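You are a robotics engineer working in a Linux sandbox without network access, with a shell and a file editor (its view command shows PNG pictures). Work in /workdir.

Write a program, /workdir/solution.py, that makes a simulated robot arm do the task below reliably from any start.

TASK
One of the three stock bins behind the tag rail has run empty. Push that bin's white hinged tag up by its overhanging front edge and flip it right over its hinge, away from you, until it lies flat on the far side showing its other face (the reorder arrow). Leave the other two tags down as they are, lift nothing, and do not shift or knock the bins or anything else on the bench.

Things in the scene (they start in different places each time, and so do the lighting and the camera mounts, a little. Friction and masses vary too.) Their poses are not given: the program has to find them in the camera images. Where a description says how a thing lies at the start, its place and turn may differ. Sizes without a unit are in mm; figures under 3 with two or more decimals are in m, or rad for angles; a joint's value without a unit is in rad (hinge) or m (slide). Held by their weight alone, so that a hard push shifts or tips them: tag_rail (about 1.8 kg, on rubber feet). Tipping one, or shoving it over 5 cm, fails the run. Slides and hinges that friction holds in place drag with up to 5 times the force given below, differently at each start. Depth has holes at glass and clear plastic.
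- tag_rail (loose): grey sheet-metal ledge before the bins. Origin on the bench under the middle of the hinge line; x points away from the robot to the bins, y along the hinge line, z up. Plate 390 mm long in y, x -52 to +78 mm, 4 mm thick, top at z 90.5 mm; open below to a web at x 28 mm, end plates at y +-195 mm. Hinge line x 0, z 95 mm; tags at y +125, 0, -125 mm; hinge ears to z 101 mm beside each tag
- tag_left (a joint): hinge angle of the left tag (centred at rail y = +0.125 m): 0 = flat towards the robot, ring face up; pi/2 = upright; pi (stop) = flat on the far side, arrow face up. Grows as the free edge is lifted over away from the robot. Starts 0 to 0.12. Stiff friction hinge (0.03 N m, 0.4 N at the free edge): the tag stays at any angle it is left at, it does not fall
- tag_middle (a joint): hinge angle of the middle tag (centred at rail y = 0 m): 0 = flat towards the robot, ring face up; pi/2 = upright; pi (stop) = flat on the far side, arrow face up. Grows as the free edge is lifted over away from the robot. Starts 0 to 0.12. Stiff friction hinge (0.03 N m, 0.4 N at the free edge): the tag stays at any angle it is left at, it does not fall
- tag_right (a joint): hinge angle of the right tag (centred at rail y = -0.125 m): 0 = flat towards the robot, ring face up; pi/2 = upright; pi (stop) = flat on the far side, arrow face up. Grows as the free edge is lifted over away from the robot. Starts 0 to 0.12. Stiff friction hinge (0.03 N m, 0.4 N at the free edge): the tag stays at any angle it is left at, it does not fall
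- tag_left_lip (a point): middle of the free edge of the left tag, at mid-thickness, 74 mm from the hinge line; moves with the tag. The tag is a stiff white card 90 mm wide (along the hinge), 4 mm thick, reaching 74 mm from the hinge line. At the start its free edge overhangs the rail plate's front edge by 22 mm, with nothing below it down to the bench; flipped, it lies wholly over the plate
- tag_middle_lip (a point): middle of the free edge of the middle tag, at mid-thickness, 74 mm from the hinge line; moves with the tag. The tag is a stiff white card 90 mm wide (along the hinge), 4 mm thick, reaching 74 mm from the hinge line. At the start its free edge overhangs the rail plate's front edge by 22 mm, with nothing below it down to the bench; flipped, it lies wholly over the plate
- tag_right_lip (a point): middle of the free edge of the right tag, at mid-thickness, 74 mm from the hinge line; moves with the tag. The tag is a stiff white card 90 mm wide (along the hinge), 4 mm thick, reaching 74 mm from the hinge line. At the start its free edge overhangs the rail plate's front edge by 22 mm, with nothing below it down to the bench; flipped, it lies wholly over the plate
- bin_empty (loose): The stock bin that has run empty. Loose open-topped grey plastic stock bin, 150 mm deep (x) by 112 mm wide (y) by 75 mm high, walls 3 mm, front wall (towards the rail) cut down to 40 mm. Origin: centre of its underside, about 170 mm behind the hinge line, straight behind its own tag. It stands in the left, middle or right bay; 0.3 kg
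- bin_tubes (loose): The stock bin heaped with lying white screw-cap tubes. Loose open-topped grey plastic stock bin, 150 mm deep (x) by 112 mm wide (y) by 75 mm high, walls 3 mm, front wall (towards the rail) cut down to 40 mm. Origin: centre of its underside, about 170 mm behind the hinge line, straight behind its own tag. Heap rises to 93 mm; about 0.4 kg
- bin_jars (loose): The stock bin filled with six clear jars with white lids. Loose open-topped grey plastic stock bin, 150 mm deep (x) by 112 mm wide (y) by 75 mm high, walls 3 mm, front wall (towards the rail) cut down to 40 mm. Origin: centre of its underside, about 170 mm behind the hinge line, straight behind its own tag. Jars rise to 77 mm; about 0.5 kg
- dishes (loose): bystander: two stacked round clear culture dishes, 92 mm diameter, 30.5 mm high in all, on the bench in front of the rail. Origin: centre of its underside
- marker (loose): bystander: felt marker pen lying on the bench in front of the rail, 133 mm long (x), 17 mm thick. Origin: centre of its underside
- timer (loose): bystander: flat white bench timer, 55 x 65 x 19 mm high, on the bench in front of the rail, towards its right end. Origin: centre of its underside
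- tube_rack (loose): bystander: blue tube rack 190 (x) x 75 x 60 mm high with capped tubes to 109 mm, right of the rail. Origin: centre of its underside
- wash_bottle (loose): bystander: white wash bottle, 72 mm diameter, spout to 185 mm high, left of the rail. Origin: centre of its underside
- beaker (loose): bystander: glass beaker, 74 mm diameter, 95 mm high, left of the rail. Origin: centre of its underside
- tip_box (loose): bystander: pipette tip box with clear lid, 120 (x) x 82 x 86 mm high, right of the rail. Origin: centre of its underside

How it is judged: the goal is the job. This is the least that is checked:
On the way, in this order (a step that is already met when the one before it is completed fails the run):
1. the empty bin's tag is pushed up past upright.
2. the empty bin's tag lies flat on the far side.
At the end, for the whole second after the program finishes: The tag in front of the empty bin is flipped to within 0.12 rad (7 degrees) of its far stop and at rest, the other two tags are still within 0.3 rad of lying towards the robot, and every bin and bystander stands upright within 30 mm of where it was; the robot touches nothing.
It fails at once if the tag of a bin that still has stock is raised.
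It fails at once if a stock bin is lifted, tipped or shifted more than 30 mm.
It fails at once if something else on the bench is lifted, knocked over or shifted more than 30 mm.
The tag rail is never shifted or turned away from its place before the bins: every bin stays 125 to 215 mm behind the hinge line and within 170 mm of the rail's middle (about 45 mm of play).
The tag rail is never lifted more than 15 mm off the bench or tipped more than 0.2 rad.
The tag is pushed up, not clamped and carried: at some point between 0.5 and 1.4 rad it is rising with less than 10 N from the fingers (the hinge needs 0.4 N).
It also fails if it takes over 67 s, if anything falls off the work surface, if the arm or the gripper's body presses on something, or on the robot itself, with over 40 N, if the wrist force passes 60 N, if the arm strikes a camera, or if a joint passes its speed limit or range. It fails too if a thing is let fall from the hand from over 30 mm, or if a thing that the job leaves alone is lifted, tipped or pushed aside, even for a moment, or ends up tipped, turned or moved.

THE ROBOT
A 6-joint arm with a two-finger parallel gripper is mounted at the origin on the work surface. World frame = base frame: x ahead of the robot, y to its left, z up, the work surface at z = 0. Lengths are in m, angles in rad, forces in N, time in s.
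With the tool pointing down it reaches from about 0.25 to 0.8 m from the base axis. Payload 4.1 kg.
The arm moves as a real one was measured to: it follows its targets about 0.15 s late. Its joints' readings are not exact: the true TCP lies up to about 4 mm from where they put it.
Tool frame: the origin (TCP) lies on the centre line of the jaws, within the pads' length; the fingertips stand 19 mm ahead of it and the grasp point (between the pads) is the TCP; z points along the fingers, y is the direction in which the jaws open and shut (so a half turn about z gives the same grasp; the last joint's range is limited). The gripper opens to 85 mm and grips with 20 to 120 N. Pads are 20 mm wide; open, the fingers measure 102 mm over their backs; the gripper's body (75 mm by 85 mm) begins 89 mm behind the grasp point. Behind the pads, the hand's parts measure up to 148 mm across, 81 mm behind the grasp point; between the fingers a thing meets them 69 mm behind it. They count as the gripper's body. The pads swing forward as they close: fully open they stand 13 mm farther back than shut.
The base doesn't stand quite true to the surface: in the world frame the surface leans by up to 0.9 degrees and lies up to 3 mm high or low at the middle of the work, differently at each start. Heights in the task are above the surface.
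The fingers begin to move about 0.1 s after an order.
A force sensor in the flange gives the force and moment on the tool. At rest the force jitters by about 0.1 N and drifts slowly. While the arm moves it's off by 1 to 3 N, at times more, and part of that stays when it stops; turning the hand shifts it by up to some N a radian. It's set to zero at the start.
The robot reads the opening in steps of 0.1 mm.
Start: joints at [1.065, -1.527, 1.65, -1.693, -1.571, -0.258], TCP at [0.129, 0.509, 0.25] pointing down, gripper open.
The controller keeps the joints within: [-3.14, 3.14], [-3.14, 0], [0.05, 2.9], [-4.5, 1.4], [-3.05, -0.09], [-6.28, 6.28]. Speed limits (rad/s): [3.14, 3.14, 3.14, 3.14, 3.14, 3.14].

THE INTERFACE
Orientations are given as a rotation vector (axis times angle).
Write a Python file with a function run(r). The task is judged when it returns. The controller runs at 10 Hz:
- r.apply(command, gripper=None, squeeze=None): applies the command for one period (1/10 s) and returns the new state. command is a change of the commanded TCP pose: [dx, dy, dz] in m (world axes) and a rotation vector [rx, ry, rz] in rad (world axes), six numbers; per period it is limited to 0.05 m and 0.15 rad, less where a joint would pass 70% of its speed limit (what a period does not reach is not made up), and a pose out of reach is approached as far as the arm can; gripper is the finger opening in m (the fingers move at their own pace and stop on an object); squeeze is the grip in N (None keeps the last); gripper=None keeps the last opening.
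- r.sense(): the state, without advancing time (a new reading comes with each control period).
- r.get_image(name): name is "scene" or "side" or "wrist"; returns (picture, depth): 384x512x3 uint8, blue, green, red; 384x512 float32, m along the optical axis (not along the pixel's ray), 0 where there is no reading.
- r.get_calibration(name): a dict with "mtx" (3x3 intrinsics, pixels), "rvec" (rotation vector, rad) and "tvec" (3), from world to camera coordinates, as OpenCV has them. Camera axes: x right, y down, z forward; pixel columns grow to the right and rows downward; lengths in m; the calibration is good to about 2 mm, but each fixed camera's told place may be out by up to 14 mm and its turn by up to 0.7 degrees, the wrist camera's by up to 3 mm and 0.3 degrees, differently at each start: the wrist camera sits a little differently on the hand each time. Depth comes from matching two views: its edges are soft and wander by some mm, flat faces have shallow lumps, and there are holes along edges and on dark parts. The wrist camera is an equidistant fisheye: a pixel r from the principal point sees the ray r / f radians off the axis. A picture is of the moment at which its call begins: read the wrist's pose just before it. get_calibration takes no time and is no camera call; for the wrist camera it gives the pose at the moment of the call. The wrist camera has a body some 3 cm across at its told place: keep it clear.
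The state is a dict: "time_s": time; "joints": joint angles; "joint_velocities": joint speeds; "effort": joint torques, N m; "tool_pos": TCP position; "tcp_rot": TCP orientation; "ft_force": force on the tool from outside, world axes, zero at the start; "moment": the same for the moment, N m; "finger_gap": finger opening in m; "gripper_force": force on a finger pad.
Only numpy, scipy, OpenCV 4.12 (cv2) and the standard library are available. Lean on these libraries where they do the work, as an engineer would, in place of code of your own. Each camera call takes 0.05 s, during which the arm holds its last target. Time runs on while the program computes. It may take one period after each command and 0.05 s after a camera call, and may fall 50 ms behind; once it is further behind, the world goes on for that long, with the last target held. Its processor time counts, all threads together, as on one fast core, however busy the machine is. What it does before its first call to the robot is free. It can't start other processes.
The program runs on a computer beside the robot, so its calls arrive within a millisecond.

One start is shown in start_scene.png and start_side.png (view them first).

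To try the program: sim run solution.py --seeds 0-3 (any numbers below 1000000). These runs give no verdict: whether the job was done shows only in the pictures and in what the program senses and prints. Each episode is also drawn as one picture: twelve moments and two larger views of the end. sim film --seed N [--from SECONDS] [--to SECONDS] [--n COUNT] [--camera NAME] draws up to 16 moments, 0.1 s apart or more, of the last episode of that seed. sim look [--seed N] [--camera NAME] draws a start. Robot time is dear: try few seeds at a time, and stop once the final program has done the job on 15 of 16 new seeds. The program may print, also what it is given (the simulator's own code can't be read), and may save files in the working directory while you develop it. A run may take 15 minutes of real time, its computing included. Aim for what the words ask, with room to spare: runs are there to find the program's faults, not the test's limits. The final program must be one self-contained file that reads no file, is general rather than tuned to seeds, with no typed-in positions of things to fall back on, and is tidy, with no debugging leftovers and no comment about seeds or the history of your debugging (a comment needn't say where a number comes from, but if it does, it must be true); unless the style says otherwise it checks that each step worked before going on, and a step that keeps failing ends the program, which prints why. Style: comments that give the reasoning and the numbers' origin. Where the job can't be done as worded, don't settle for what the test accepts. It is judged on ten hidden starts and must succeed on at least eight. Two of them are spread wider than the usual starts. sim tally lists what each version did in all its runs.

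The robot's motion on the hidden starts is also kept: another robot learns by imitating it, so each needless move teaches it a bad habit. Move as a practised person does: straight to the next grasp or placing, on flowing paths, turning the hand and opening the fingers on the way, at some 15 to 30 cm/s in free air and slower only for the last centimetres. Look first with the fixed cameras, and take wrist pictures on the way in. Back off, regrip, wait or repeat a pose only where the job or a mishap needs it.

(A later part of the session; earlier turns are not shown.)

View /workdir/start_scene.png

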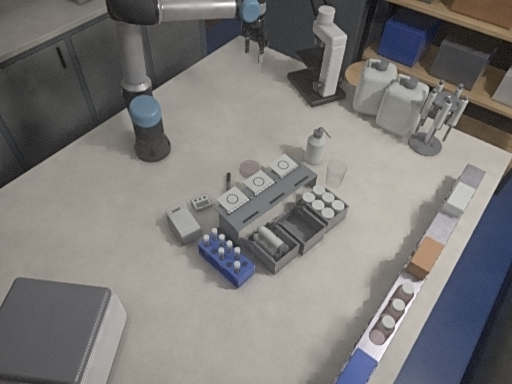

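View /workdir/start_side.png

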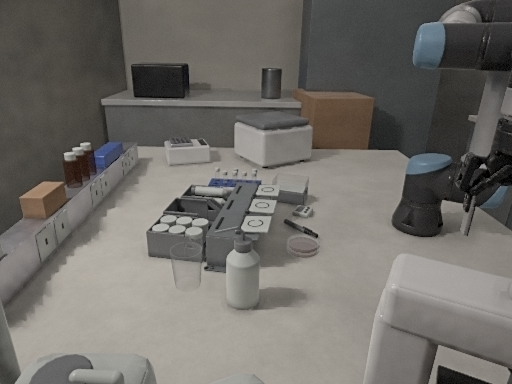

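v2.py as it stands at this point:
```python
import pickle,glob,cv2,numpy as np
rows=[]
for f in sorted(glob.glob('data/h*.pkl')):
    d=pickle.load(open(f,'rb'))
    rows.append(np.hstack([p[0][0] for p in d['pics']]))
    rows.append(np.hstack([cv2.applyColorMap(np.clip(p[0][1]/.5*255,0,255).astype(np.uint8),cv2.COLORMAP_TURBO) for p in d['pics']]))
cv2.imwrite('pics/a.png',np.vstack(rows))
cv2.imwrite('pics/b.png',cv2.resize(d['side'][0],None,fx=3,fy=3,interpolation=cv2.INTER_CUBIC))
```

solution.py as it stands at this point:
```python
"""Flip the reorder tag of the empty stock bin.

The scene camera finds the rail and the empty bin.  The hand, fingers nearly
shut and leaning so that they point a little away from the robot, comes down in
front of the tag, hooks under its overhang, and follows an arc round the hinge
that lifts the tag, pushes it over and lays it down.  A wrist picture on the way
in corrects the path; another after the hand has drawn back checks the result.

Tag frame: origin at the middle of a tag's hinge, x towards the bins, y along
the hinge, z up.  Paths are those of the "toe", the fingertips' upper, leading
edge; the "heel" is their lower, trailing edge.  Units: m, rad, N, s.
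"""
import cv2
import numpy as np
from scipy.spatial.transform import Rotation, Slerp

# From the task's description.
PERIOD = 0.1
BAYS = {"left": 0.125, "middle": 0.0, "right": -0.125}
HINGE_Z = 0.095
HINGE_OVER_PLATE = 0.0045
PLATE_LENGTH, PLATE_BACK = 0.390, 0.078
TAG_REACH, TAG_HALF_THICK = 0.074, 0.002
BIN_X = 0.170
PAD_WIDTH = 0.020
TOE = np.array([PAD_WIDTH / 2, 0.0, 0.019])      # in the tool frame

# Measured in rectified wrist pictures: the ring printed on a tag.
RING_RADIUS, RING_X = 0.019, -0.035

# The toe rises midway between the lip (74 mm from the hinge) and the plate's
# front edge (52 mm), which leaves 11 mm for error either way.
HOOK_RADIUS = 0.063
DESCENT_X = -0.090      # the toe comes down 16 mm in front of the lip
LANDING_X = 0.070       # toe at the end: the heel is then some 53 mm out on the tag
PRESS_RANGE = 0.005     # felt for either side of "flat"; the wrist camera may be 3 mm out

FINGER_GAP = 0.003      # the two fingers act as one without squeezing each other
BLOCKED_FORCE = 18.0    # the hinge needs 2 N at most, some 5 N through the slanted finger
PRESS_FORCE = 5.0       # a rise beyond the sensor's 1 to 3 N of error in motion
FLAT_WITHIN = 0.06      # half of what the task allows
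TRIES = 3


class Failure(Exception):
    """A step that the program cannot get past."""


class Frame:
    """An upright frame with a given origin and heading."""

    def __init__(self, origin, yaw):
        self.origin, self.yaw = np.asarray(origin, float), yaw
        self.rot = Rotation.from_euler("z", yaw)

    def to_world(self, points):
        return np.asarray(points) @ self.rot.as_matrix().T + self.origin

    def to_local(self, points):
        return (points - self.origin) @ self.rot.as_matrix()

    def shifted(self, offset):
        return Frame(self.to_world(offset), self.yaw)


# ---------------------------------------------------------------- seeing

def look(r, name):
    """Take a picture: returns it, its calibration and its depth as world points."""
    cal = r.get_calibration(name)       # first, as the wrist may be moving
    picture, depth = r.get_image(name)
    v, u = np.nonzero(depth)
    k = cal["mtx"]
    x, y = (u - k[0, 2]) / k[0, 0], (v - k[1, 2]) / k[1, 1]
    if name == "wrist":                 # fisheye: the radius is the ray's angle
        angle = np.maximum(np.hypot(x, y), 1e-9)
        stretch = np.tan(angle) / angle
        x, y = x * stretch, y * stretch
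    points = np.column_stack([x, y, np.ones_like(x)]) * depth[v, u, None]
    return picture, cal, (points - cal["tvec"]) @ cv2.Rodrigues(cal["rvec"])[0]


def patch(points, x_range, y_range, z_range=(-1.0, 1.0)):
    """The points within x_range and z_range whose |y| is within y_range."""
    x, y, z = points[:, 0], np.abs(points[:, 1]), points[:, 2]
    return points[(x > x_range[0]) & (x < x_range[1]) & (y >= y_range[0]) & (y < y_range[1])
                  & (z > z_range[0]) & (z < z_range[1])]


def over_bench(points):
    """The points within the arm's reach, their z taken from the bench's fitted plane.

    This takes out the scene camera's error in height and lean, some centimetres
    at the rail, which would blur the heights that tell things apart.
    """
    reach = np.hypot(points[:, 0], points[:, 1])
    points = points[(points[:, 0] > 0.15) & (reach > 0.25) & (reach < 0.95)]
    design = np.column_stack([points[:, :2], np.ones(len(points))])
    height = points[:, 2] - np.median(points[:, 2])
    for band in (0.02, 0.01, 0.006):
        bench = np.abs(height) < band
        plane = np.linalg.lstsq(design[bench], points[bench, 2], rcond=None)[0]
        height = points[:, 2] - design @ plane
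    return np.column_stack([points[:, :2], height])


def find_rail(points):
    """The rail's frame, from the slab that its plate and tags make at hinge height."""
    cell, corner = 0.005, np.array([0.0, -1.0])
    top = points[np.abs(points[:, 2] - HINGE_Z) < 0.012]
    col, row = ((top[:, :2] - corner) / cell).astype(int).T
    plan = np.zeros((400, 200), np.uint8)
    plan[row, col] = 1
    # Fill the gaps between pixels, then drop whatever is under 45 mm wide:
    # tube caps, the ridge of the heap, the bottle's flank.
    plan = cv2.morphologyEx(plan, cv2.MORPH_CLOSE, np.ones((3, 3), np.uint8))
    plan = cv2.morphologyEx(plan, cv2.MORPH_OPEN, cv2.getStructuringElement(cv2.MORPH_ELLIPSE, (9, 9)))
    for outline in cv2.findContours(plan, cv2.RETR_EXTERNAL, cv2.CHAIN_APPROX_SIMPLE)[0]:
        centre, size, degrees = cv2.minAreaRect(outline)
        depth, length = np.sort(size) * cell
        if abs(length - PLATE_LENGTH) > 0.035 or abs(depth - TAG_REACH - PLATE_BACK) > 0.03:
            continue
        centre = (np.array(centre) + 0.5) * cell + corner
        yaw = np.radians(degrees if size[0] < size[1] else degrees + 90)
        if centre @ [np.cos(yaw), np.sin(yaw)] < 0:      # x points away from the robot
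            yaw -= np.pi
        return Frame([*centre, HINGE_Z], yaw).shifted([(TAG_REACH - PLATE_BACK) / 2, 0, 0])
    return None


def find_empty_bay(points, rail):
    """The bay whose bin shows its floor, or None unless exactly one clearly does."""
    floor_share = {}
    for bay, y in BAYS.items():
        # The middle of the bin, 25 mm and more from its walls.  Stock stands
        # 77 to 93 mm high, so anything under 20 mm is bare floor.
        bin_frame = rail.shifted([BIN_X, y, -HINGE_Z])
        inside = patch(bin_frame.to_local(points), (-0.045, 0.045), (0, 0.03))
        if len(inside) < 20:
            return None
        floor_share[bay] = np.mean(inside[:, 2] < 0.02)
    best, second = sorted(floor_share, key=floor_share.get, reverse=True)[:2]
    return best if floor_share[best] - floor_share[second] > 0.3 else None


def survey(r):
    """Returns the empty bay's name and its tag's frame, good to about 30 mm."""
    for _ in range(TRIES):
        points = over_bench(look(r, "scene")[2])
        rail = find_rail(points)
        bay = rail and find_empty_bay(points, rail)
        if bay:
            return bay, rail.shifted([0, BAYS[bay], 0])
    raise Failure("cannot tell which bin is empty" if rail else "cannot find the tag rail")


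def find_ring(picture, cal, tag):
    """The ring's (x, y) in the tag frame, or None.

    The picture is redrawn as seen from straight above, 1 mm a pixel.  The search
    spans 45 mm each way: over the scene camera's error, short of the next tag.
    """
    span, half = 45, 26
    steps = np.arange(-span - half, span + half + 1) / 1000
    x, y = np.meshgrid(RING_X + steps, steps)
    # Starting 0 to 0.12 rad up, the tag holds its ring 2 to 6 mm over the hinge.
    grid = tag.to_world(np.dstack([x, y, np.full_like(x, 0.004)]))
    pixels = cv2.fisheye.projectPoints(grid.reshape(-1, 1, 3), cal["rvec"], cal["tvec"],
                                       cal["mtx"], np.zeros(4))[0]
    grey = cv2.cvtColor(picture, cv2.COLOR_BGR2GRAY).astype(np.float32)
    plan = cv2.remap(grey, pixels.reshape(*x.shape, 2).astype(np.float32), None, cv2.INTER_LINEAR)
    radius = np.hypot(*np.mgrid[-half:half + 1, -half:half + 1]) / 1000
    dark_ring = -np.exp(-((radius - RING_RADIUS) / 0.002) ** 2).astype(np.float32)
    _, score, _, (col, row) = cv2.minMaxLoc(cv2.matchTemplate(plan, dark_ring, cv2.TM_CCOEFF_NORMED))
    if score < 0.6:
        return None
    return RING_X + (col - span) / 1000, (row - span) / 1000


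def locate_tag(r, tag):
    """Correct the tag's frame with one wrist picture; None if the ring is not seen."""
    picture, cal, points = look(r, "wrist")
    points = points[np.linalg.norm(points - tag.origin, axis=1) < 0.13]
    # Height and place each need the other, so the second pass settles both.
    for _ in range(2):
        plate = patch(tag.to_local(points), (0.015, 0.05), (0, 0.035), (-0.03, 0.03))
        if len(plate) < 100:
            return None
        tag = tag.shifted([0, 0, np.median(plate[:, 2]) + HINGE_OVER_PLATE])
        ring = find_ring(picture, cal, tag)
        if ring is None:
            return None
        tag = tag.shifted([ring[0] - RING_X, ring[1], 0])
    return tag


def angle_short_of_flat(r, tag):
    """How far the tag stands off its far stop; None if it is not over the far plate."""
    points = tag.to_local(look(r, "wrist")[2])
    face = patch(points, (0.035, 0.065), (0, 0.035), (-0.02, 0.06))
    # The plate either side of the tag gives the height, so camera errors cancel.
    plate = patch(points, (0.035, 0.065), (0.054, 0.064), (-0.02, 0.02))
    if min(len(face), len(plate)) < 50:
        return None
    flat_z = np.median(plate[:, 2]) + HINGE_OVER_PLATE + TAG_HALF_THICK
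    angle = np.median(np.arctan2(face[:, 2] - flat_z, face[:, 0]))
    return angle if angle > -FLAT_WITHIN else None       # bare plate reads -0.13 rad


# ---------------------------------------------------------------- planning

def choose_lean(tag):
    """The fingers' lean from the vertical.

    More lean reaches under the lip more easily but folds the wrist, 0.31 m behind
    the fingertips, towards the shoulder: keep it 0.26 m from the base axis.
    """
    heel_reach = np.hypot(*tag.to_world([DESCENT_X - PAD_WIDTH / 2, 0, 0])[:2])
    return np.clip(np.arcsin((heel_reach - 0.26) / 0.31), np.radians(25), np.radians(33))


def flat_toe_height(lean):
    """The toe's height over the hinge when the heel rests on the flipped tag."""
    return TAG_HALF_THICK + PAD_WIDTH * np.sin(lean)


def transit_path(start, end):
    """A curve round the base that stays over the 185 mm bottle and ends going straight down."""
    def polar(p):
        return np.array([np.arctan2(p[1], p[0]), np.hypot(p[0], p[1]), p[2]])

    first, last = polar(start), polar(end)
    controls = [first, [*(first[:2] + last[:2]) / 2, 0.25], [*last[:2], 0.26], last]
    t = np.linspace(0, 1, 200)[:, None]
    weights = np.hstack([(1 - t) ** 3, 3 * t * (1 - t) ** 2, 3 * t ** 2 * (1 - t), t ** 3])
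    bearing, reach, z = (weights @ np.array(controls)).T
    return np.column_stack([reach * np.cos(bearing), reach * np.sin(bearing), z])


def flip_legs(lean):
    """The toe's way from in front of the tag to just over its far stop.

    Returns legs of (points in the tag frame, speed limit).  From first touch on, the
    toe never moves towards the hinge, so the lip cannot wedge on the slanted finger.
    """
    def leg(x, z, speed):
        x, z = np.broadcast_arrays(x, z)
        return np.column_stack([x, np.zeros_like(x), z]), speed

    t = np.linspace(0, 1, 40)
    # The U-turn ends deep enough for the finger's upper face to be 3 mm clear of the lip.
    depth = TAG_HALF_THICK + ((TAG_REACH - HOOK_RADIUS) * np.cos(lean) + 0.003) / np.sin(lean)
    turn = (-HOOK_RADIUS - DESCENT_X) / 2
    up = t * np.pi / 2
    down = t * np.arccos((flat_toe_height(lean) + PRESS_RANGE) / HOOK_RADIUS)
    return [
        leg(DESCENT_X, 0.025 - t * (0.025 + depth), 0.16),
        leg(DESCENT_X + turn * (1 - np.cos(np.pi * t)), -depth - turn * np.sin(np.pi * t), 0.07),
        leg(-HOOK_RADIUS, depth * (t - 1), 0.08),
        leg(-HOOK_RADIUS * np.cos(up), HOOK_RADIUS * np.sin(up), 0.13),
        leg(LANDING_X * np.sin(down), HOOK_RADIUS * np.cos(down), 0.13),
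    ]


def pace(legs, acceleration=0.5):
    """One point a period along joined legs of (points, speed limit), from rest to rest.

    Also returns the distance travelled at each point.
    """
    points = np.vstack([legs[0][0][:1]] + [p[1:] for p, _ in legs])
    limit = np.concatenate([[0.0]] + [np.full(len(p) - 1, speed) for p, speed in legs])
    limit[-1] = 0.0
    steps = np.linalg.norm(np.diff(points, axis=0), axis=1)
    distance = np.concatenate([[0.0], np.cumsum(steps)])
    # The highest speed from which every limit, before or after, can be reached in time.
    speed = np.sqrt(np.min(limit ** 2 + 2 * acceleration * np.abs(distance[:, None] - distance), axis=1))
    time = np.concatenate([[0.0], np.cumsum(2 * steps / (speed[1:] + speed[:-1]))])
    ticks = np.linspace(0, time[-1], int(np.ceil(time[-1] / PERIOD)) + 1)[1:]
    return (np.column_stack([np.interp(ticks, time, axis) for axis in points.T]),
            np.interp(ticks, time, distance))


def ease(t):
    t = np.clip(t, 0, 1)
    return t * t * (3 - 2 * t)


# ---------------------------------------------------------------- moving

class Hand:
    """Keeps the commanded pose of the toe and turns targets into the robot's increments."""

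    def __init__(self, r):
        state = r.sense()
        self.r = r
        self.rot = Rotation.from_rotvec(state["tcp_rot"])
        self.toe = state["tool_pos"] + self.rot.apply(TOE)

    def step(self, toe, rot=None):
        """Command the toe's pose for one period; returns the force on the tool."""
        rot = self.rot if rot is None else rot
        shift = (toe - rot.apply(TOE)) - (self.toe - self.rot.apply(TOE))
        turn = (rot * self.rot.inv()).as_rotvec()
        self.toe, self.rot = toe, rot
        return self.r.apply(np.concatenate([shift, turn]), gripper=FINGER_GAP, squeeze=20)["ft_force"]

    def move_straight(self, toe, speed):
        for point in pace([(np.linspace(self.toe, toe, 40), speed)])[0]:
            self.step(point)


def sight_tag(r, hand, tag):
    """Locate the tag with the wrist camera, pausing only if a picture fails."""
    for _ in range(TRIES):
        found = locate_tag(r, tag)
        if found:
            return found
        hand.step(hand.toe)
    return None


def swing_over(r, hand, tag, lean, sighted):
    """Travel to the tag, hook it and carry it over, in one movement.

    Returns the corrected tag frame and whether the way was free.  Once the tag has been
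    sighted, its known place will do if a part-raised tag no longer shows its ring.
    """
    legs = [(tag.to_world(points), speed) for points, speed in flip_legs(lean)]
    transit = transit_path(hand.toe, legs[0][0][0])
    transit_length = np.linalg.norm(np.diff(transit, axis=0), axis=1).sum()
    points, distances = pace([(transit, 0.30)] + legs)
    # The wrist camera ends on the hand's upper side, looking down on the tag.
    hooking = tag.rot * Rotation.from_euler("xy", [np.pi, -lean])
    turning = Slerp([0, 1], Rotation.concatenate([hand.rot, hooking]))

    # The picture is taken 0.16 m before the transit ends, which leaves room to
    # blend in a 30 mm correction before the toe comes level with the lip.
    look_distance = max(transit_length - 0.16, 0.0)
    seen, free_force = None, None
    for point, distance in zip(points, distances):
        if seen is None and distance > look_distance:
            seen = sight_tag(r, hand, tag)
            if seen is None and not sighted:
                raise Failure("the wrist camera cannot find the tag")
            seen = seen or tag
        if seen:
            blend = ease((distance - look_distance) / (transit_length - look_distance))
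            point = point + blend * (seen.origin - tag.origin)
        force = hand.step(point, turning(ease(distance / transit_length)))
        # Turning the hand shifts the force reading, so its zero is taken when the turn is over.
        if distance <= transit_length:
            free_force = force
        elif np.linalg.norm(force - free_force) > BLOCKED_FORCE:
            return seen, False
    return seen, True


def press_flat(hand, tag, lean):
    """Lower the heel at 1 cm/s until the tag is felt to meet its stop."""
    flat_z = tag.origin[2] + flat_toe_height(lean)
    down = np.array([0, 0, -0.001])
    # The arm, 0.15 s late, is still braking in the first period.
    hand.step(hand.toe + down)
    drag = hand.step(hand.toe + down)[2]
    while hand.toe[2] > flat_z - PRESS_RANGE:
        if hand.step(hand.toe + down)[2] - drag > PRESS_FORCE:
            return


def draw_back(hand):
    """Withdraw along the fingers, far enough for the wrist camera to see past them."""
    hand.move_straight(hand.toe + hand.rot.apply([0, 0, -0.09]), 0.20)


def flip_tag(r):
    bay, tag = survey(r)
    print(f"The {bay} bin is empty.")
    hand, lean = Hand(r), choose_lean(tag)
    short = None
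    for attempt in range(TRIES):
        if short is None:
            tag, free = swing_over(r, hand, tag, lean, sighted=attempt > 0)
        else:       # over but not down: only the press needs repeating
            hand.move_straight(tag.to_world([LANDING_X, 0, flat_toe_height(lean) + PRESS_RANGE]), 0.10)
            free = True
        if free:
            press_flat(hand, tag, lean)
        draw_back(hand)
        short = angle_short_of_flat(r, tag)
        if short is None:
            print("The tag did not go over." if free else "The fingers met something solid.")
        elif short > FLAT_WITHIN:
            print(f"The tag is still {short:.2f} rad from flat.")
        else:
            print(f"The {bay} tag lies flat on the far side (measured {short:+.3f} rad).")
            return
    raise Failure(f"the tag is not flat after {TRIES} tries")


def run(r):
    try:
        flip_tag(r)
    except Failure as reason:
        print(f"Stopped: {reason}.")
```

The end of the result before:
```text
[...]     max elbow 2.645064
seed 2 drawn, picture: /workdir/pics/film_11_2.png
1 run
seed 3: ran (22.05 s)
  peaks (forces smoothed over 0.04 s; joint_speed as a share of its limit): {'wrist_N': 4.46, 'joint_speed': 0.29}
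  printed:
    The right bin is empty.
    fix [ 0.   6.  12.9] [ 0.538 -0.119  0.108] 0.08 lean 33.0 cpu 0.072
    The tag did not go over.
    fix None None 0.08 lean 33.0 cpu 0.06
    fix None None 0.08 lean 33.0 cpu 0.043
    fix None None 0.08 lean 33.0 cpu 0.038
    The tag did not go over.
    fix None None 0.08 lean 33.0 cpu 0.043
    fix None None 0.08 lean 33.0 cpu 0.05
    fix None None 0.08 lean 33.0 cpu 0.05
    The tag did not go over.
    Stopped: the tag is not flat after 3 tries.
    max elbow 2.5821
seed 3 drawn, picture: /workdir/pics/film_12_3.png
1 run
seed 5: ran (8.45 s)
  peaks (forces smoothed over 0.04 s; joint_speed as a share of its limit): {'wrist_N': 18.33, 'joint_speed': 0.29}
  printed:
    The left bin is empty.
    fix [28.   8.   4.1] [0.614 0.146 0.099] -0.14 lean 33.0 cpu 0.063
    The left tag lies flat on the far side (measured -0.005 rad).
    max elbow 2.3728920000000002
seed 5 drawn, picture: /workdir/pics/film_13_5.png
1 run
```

```bash
cd /workdir; python3 - <<'E'
s=open('solution.py').read()
a=s.index('def sight_tag');b=s.index('    legs = [(tag.to_world')
s=s[:a]+'''def sight_tag(r, hand, tag, rings):
    """Locate the tag with the wrist camera, pausing only if a picture fails.

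    rings: for each picture, how far along the hinge the ring to go by lies from this tag.
    """
    for y in rings:
        found = locate_tag(r, tag.shifted([0, y, 0]))
        if found:
            return found.shifted([0, -y, 0])
        hand.step(hand.toe)
    raise Failure("the wrist camera cannot find the tags")


def swing_over(r, hand, tag, lean, rings):
    """Travel to the tag, hook it and push it over, in one movement.

    Returns the corrected tag frame and whether the way was free.
    """
'''+s[b:]
s=s.replace('''            seen = sight_tag(r, hand, tag)
            if seen is None and not sighted:
                raise Failure("the wrist camera cannot find the tag")
            seen = seen or tag
''','''            seen = sight_tag(r, hand, tag, rings)
''')
s=s.replace('''    short = None
    for attempt in range(TRIES):
        if short is None:
            tag, free = swing_over(r, hand, tag, lean, sighted=attempt > 0)
''','''    neighbour = BAYS["left" if bay == "middle" else "middle"] - BAYS[bay]
    short = None
    for attempt in range(TRIES):
        if short is None:
            # A tag left part-raised by a miss shows its ring askew or not at all,
            # so a further try goes by the tag next to it.
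            rings = [0.0, neighbour, 0.0] if attempt == 0 else [neighbour] * TRIES
            tag, free = swing_over(r, hand, tag, lean, rings)
''')
open('solution.py','w').write(s)
E
mk(){ cat solution.py > $1; cat >> $1 <<E

_l=locate_tag;_n=[0]
def locate_tag(r,t):
    x=_l(r,t);_n[0]+=1
    return x.shifted([$2,0,$3]) if _n[0]==1 else x
E
cat tail.py >> $1; }
mk f1.py -0.022 0; mk f2.py 0 0.012
sim run f1.py --seeds 2; sim run f2.py --seeds 3
python3 - <<'E'
import pickle,glob,cv2,numpy as np,solution as S
d=pickle.load(open(sorted(glob.glob('data/c*'))[3],'rb'));c=d['scene'][1]
for az in(-35,-28,28,35):
  for ro in(.48,.63):
    F=S.Frame([ro*np.cos(np.radians(az)),ro*np.sin(np.radians(az)),0],np.radians(az))
    P=F.to_world([[x,y,.05] for x in(-.074,.245) for y in(-.195,.195)])
    print(az,ro,cv2.projectPoints(P,c['rvec'],c['tvec'],c['mtx'],None)[0].round().reshape(-1).tolist())
E
```

```text
seed 2: ran (14.55 s)
  peaks (forces smoothed over 0.04 s; joint_speed as a share of its limit): {'wrist_N': 19.15, 'joint_speed': 0.29}
  printed:
    The left bin is empty.
    fix [-13.  -16.    0.9] [ 0.537 -0.01   0.096] -0.3 lean 33.0 cpu 0.052
    The tag did not go over.
    fix [22.   2.  -1.7] [ 0.522 -0.134  0.094] -0.3 lean 30.0 cpu 0.051
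    The left tag lies flat on the far side (measured -0.001 rad).
    max elbow 2.644944
seed 2 drawn, picture: /workdir/pics/film_14_2.png
1 run
seed 3: ran (15.25 s)
  peaks (forces smoothed over 0.04 s; joint_speed as a share of its limit): {'wrist_N': 16.88, 'joint_speed': 0.29}
  printed:
    The right bin is empty.
    fix [ 0.   6.  12.9] [ 0.538 -0.119  0.108] 0.08 lean 33.0 cpu 0.05
    The tag did not go over.
    fix [  3.   -1.  -12.1] [0.531 0.005 0.096] 0.08 lean 33.0 cpu 0.048
    The right tag lies flat on the far side (measured +0.006 rad).
    max elbow 2.592216
seed 3 drawn, picture: /workdir/pics/film_15_3.png
1 run
-35 0.48 [109.0, 240.0, 218.0, 208.0, 125.0, 325.0, 249.0, 283.0]
-35 0.63 [116.0, 277.0, 231.0, 241.0, 135.0, 375.0, 267.0, 326.0]
-28 0.48 [125.0, 240.0, 228.0, 199.0, 157.0, 320.0, 271.0, 267.0]
-28 0.63 [139.0, 275.0, 247.0, 229.0, 175.0, 367.0, 295.0, 306.0]
28 0.48 [233.0, 193.0, 245.0, 124.0, 319.0, 200.0, 319.0, 130.0]
28 0.63 [274.0, 196.0, 280.0, 127.0, 360.0, 204.0, 354.0, 132.0]
35 0.48 [241.0, 183.0, 240.0, 116.0, 324.0, 182.0, 312.0, 116.0]
35 0.63 [280.0, 183.0, 274.0, 116.0, 363.0, 182.0, 346.0, 116.0]
```

```bash
cd /workdir; sed -i 's|^LANDING_X = 0.070 .*|LANDING_X = 0.070       # the arc widens to this, so the heel lands some 50 mm out on the tag|' solution.py; sim run solution.py --seeds 100-107
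```

```text
seed 100: ran (8.55 s)
  peaks (forces smoothed over 0.04 s; joint_speed as a share of its limit): {'wrist_N': 15.31, 'joint_speed': 0.28}
  printed:
    The left bin is empty.
    The left tag lies flat on the far side (measured +0.000 rad).
seed 101: ran (9.25 s)
  peaks (forces smoothed over 0.04 s; joint_speed as a share of its limit): {'wrist_N': 13.78, 'joint_speed': 0.25}
  printed:
    The right bin is empty.
    The right tag lies flat on the far side (measured -0.003 rad).
seed 102: ran (7.95 s)
  peaks (forces smoothed over 0.04 s; joint_speed as a share of its limit): {'wrist_N': 13.73, 'joint_speed': 0.33}
  printed:
    The left bin is empty.
    The left tag lies flat on the far side (measured +0.000 rad).
seed 103: ran (8.85 s)
  peaks (forces smoothed over 0.04 s; joint_speed as a share of its limit): {'wrist_N': 15.52, 'joint_speed': 0.32}
  printed:
    The middle bin is empty.
    The middle tag lies flat on the far side (measured +0.002 rad).
seed 104: ran (8.35 s)
  peaks (forces smoothed over 0.04 s; joint_speed as a share of its limit): {'wrist_N': 9.1, 'joint_speed': 0.28}
  printed:
    The left bin is empty.
    The left tag lies flat on the far side (measured +0.001 rad).
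seed 105: ran (8.75 s)
  peaks (forces smoothed over 0.04 s; joint_speed as a share of its limit): {'wrist_N': 16.0, 'joint_speed': 0.28}
  printed:
    The right bin is empty.
    The right tag lies flat on the far side (measured +0.004 rad).
seed 106: ran (8.55 s)
  peaks (forces smoothed over 0.04 s; joint_speed as a share of its limit): {'wrist_N': 14.79, 'joint_speed': 0.28}
  printed:
    The left bin is empty.
    The left tag lies flat on the far side (measured +0.001 rad).
seed 107: ran (8.45 s)
  peaks (forces smoothed over 0.04 s; joint_speed as a share of its limit): {'wrist_N': 15.76, 'joint_speed': 0.28}
  printed:
    The middle bin is empty.
    The middle tag lies flat on the far side (measured +0.002 rad).
seed 100 drawn, picture: /workdir/pics/film_23_100.png
seed 101 drawn, picture: /workdir/pics/film_23_101.png
seed 102 drawn, picture: /workdir/pics/film_23_102.png
seed 103 drawn, picture: /workdir/pics/film_23_103.png
seed 104 drawn, picture: /workdir/pics/film_23_104.png
seed 105 drawn, picture: /workdir/pics/film_23_105.png
seed 106 drawn, picture: /workdir/pics/film_23_106.png
seed 107 drawn, picture: /workdir/pics/film_23_107.png
8 run
```

```bash
cd /workdir; sim run solution.py --seeds 108-115; python3 - <<'E'
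import cv2,glob,numpy as np
W=[];D=[]
for s in range(100,116):
    im=cv2.imread(glob.glob(f'pics/film_*_{s}.png')[0])
    w=cv2.resize(im[675:,:600],(440,330));cv2.putText(w,str(s),(380,20),0,.7,(0,255,255),2);W.append(w)
    a,b=im[:225,:300],im[450:675,900:]
    D.append(cv2.resize(np.clip(cv2.absdiff(a,b).astype(int)*4,0,255).astype(np.uint8)[50:215,60:250],(440,382)))
g=lambda L:np.vstack([np.hstack(L[i:i+4]) for i in range(0,16,4)])
cv2.imwrite('pics/a.png',g(W));cv2.imwrite('pics/b.png',g(D))
E
```

View /workdir/pics/a.png

View /workdir/pics/b.png

```text
seed 108: ran (8.45 s)
  peaks (forces smoothed over 0.04 s; joint_speed as a share of its limit): {'wrist_N': 17.12, 'joint_speed': 0.27}
  printed:
    The middle bin is empty.
    The middle tag lies flat on the far side (measured -0.001 rad).
seed 109: ran (8.25 s)
  peaks (forces smoothed over 0.04 s; joint_speed as a share of its limit): {'wrist_N': 9.76, 'joint_speed': 0.32}
  printed:
    The middle bin is empty.
    The middle tag lies flat on the far side (measured +0.008 rad).
seed 110: ran (8.35 s)
  peaks (forces smoothed over 0.04 s; joint_speed as a share of its limit): {'wrist_N': 12.24, 'joint_speed': 0.3}
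  printed:
    The left bin is empty.
    The left tag lies flat on the far side (measured -0.000 rad).
seed 111: ran (9.45 s)
  peaks (forces smoothed over 0.04 s; joint_speed as a share of its limit): {'wrist_N': 18.67, 'joint_speed': 0.29}
  printed:
    The right bin is empty.
    The right tag lies flat on the far side (measured +0.002 rad).
seed 112: ran (8.25 s)
  peaks (forces smoothed over 0.04 s; joint_speed as a share of its limit): {'wrist_N': 9.02, 'joint_speed': 0.31}
  printed:
    The left bin is empty.
    The left tag lies flat on the far side (measured +0.000 rad).
seed 113: ran (9.85 s)
  peaks (forces smoothed over 0.04 s; joint_speed as a share of its limit): {'wrist_N': 11.19, 'joint_speed': 0.26}
  printed:
    The right bin is empty.
    The right tag lies flat on the far side (measured -0.004 rad).
seed 114: ran (8.65 s)
  peaks (forces smoothed over 0.04 s; joint_speed as a share of its limit): {'wrist_N': 14.39, 'joint_speed': 0.32}
  printed:
    The left bin is empty.
    The left tag lies flat on the far side (measured -0.003 rad).
seed 115: ran (9.15 s)
  peaks (forces smoothed over 0.04 s; joint_speed as a share of its limit): {'wrist_N': 15.47, 'joint_speed': 0.28}
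  printed:
    The right bin is empty.
    The right tag lies flat on the far side (measured -0.000 rad).
seed 108 drawn, picture: /workdir/pics/film_31_108.png
seed 109 drawn, picture: /workdir/pics/film_31_109.png
seed 110 drawn, picture: /workdir/pics/film_31_110.png
seed 111 drawn, picture: /workdir/pics/film_31_111.png
seed 112 drawn, picture: /workdir/pics/film_31_112.png
seed 113 drawn, picture: /workdir/pics/film_31_113.png
seed 114 drawn, picture: /workdir/pics/film_31_114.png
seed 115 drawn, picture: /workdir/pics/film_31_115.png
8 run
```

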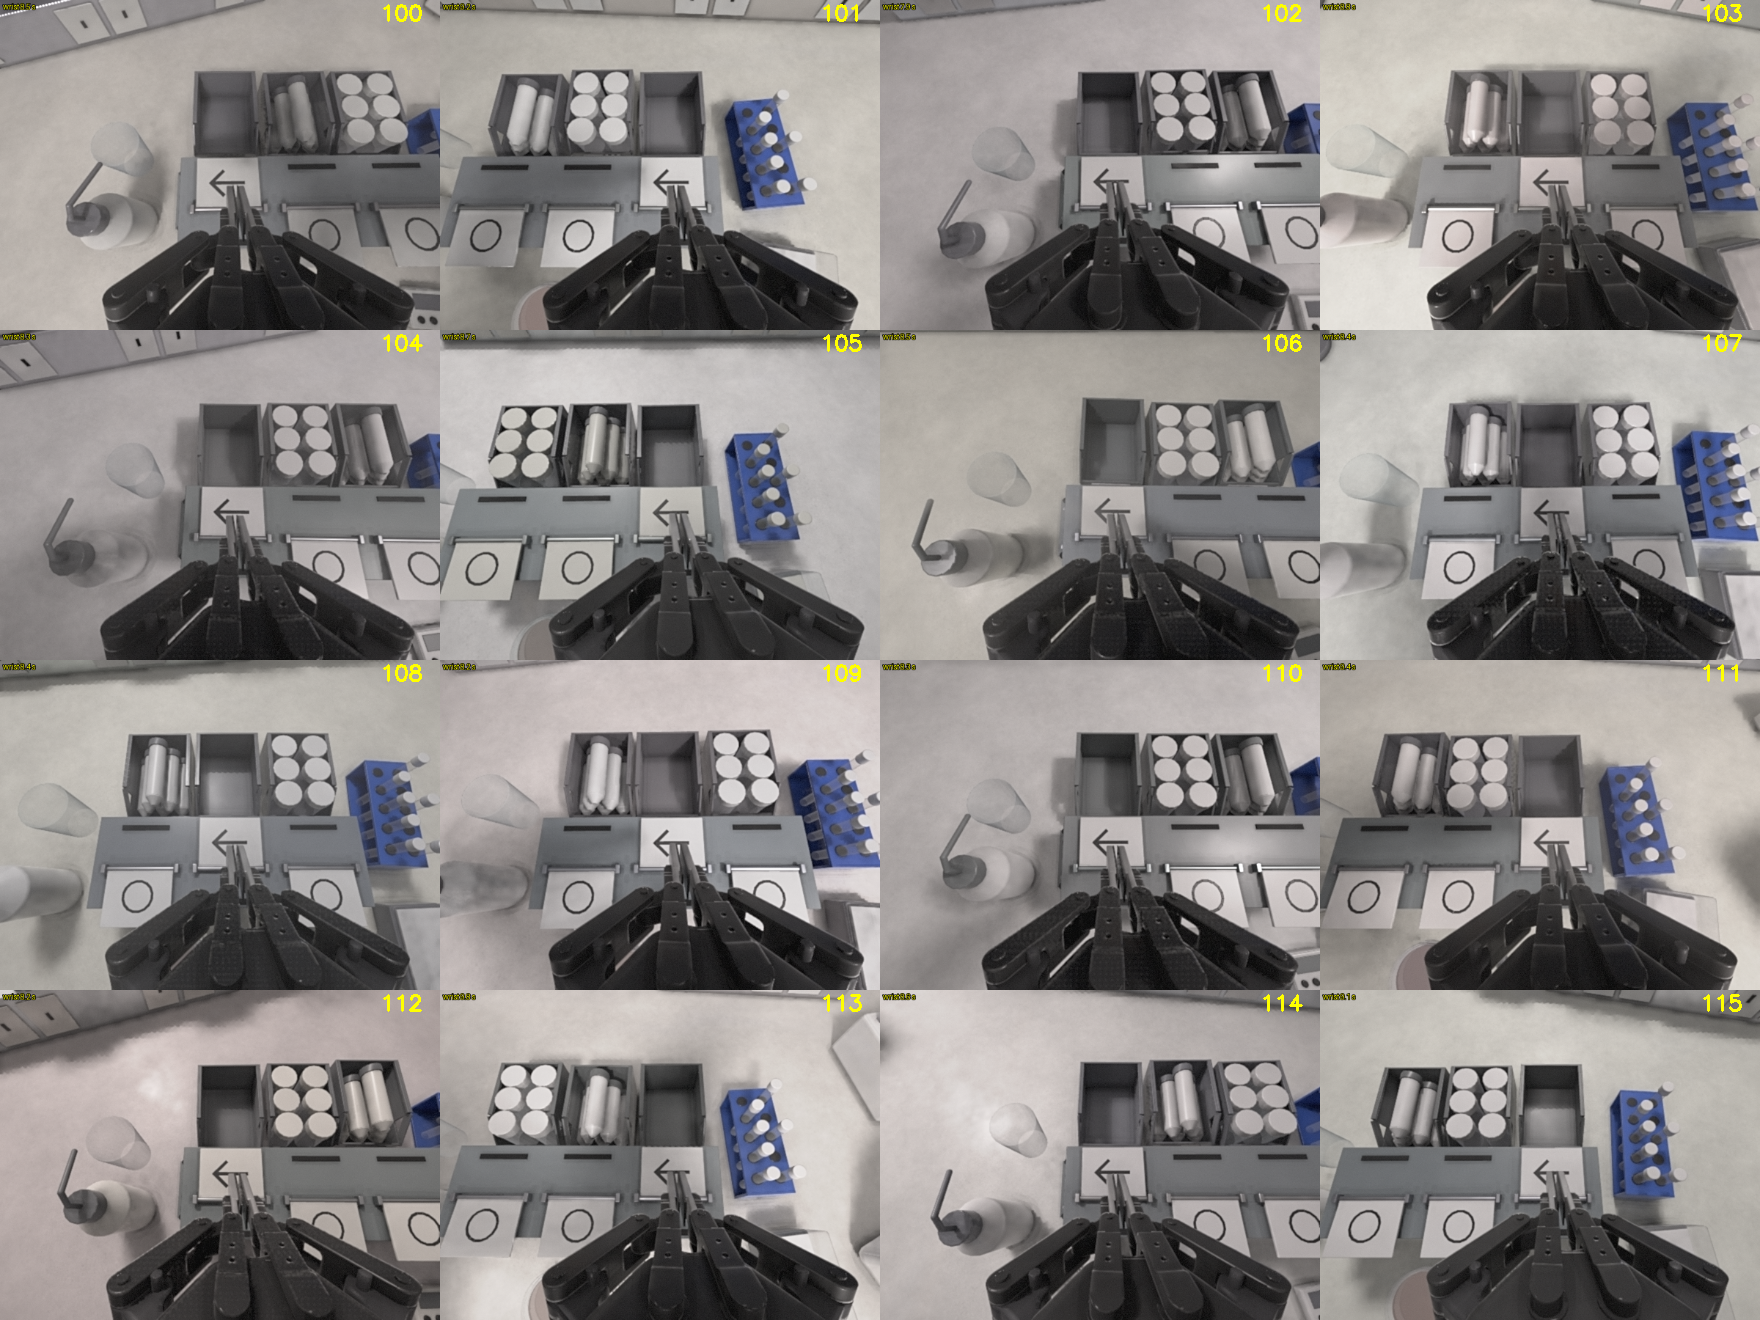

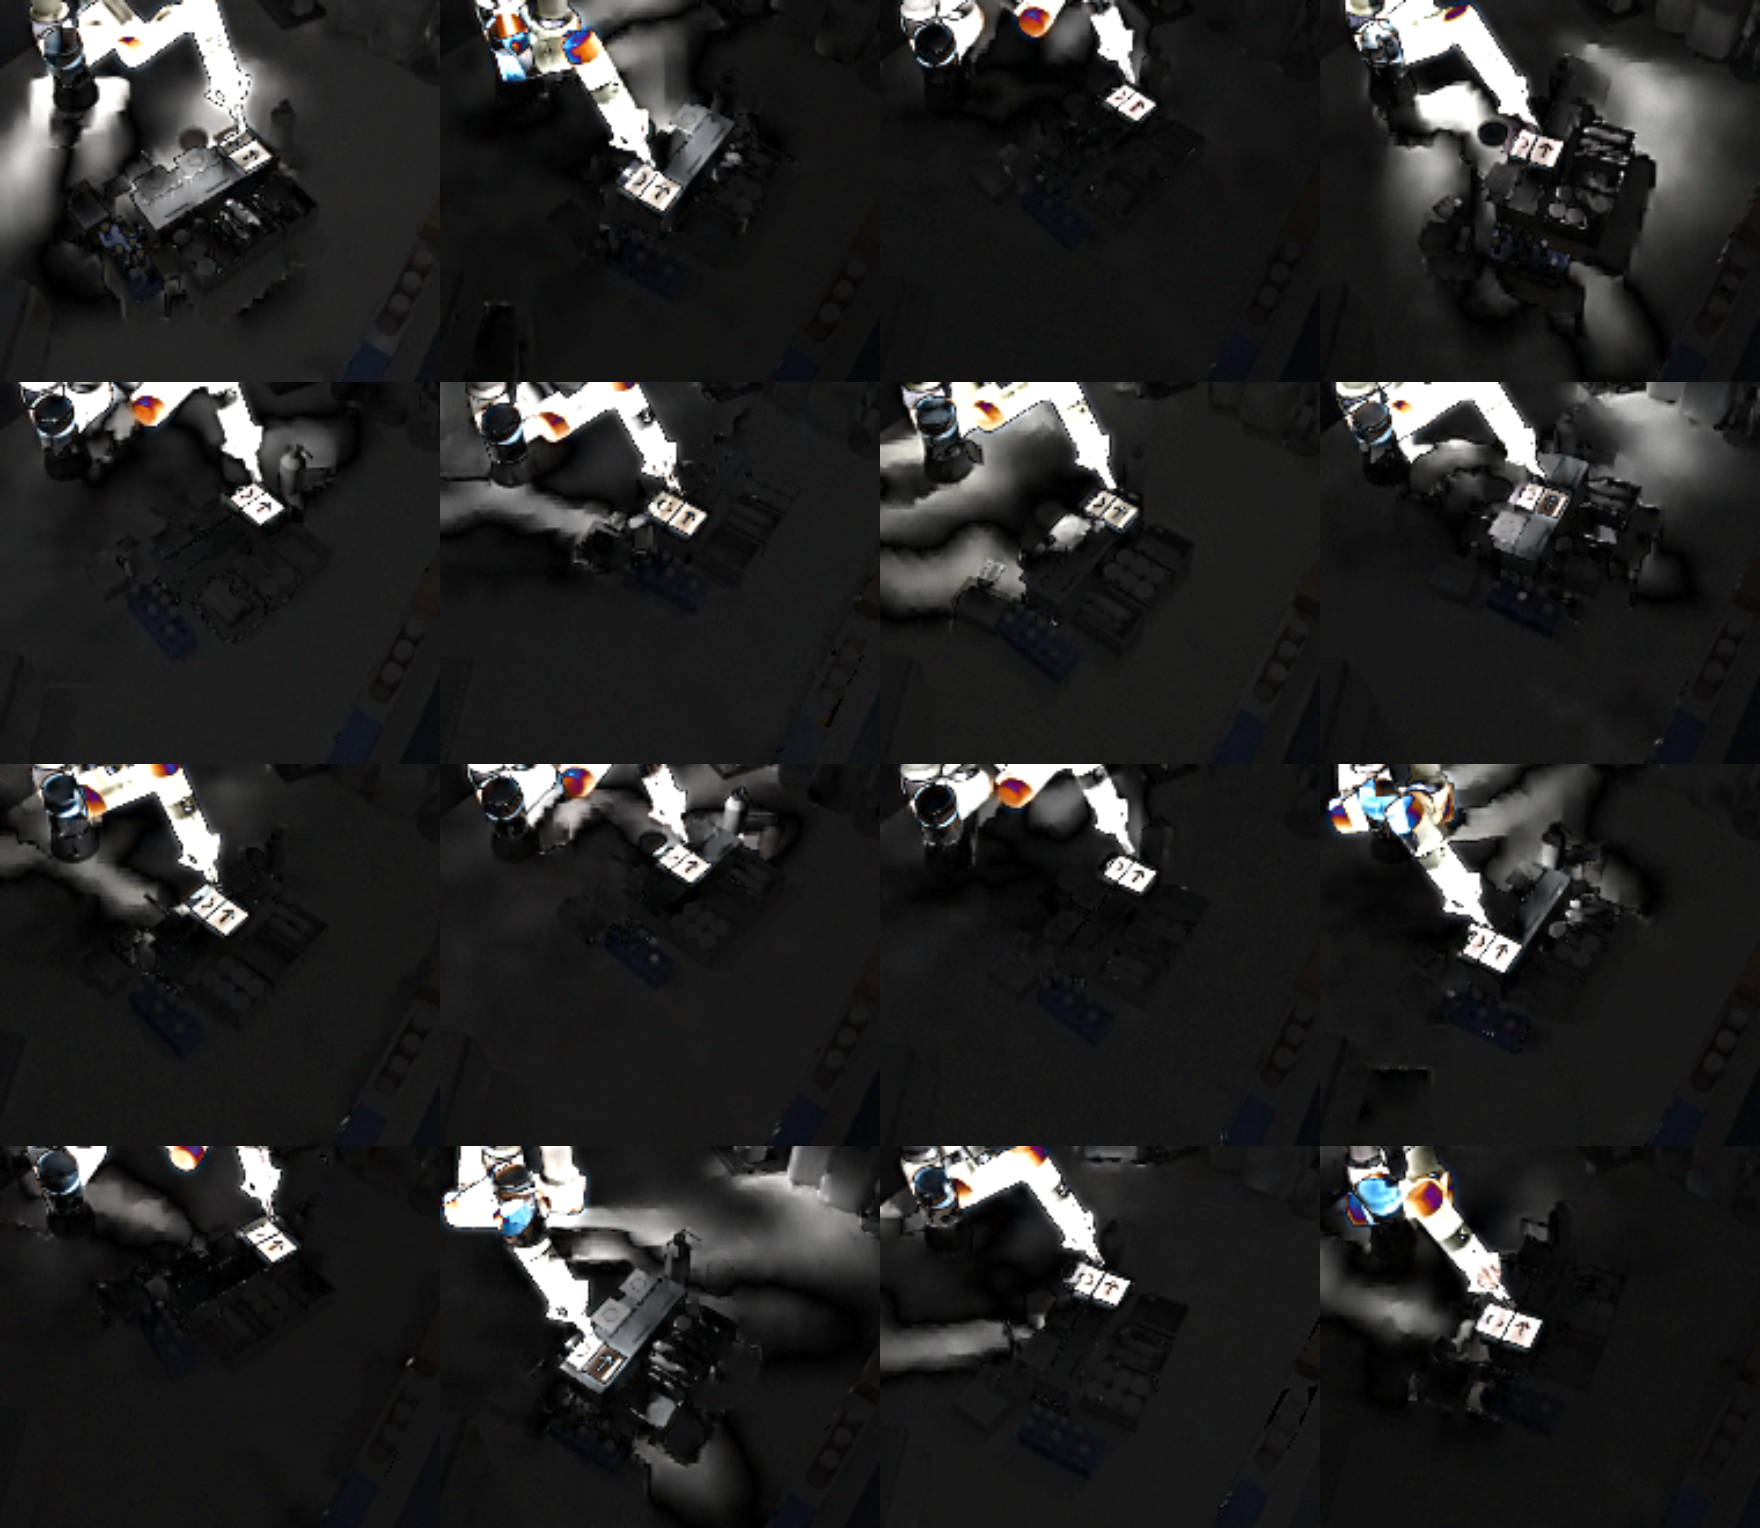

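```bash
cd /workdir; rm -rf cap.py v.py v2.py v3.py per.py hov.py off.py lg.py tail.py dev.py f?.py data __pycache__; ls; sim tally | tail -15
```

```text
pics
solution.py
start_scene.png
start_side.png
version 1, cap.py: 6 runs, on seeds 0-5; peak wrist force 0 N, highest fall 0 mm, largest shift of a thing to be left alone 0 mm
version 2, hov.py: 2 runs, on seeds 3-4; peak wrist force 1 N, highest fall 0 mm, largest shift of a thing to be left alone 0 mm
version 3, dev.py: 2 runs, on seeds 0-1; peak wrist force 15 N, highest fall 0 mm, largest shift of a thing to be left alone 0 mm
version 4, f1.py: 1 runs, on seeds 2; peak wrist force 2 N, highest fall 0 mm, largest shift of a thing to be left alone 0 mm
version 5, f2.py: 1 runs, on seeds 3; peak wrist force 4 N, highest fall 0 mm, largest shift of a thing to be left alone 0 mm
version 6, f3.py: 1 runs, on seeds 5; peak wrist force 18 N, highest fall 0 mm, largest shift of a thing to be left alone 0 mm
version 7, f1.py: 1 runs, on seeds 2; peak wrist force 19 N, highest fall 0 mm, largest shift of a thing to be left alone 0 mm
version 8, f2.py: 1 runs, on seeds 3; peak wrist force 17 N, highest fall 0 mm, largest shift of a thing to be left alone 0 mm
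version 9, solution.py as it stands: 16 runs, on seeds 100-115; peak wrist force 19 N, highest fall 0 mm, largest shift of a thing to be left alone 0 mm
```

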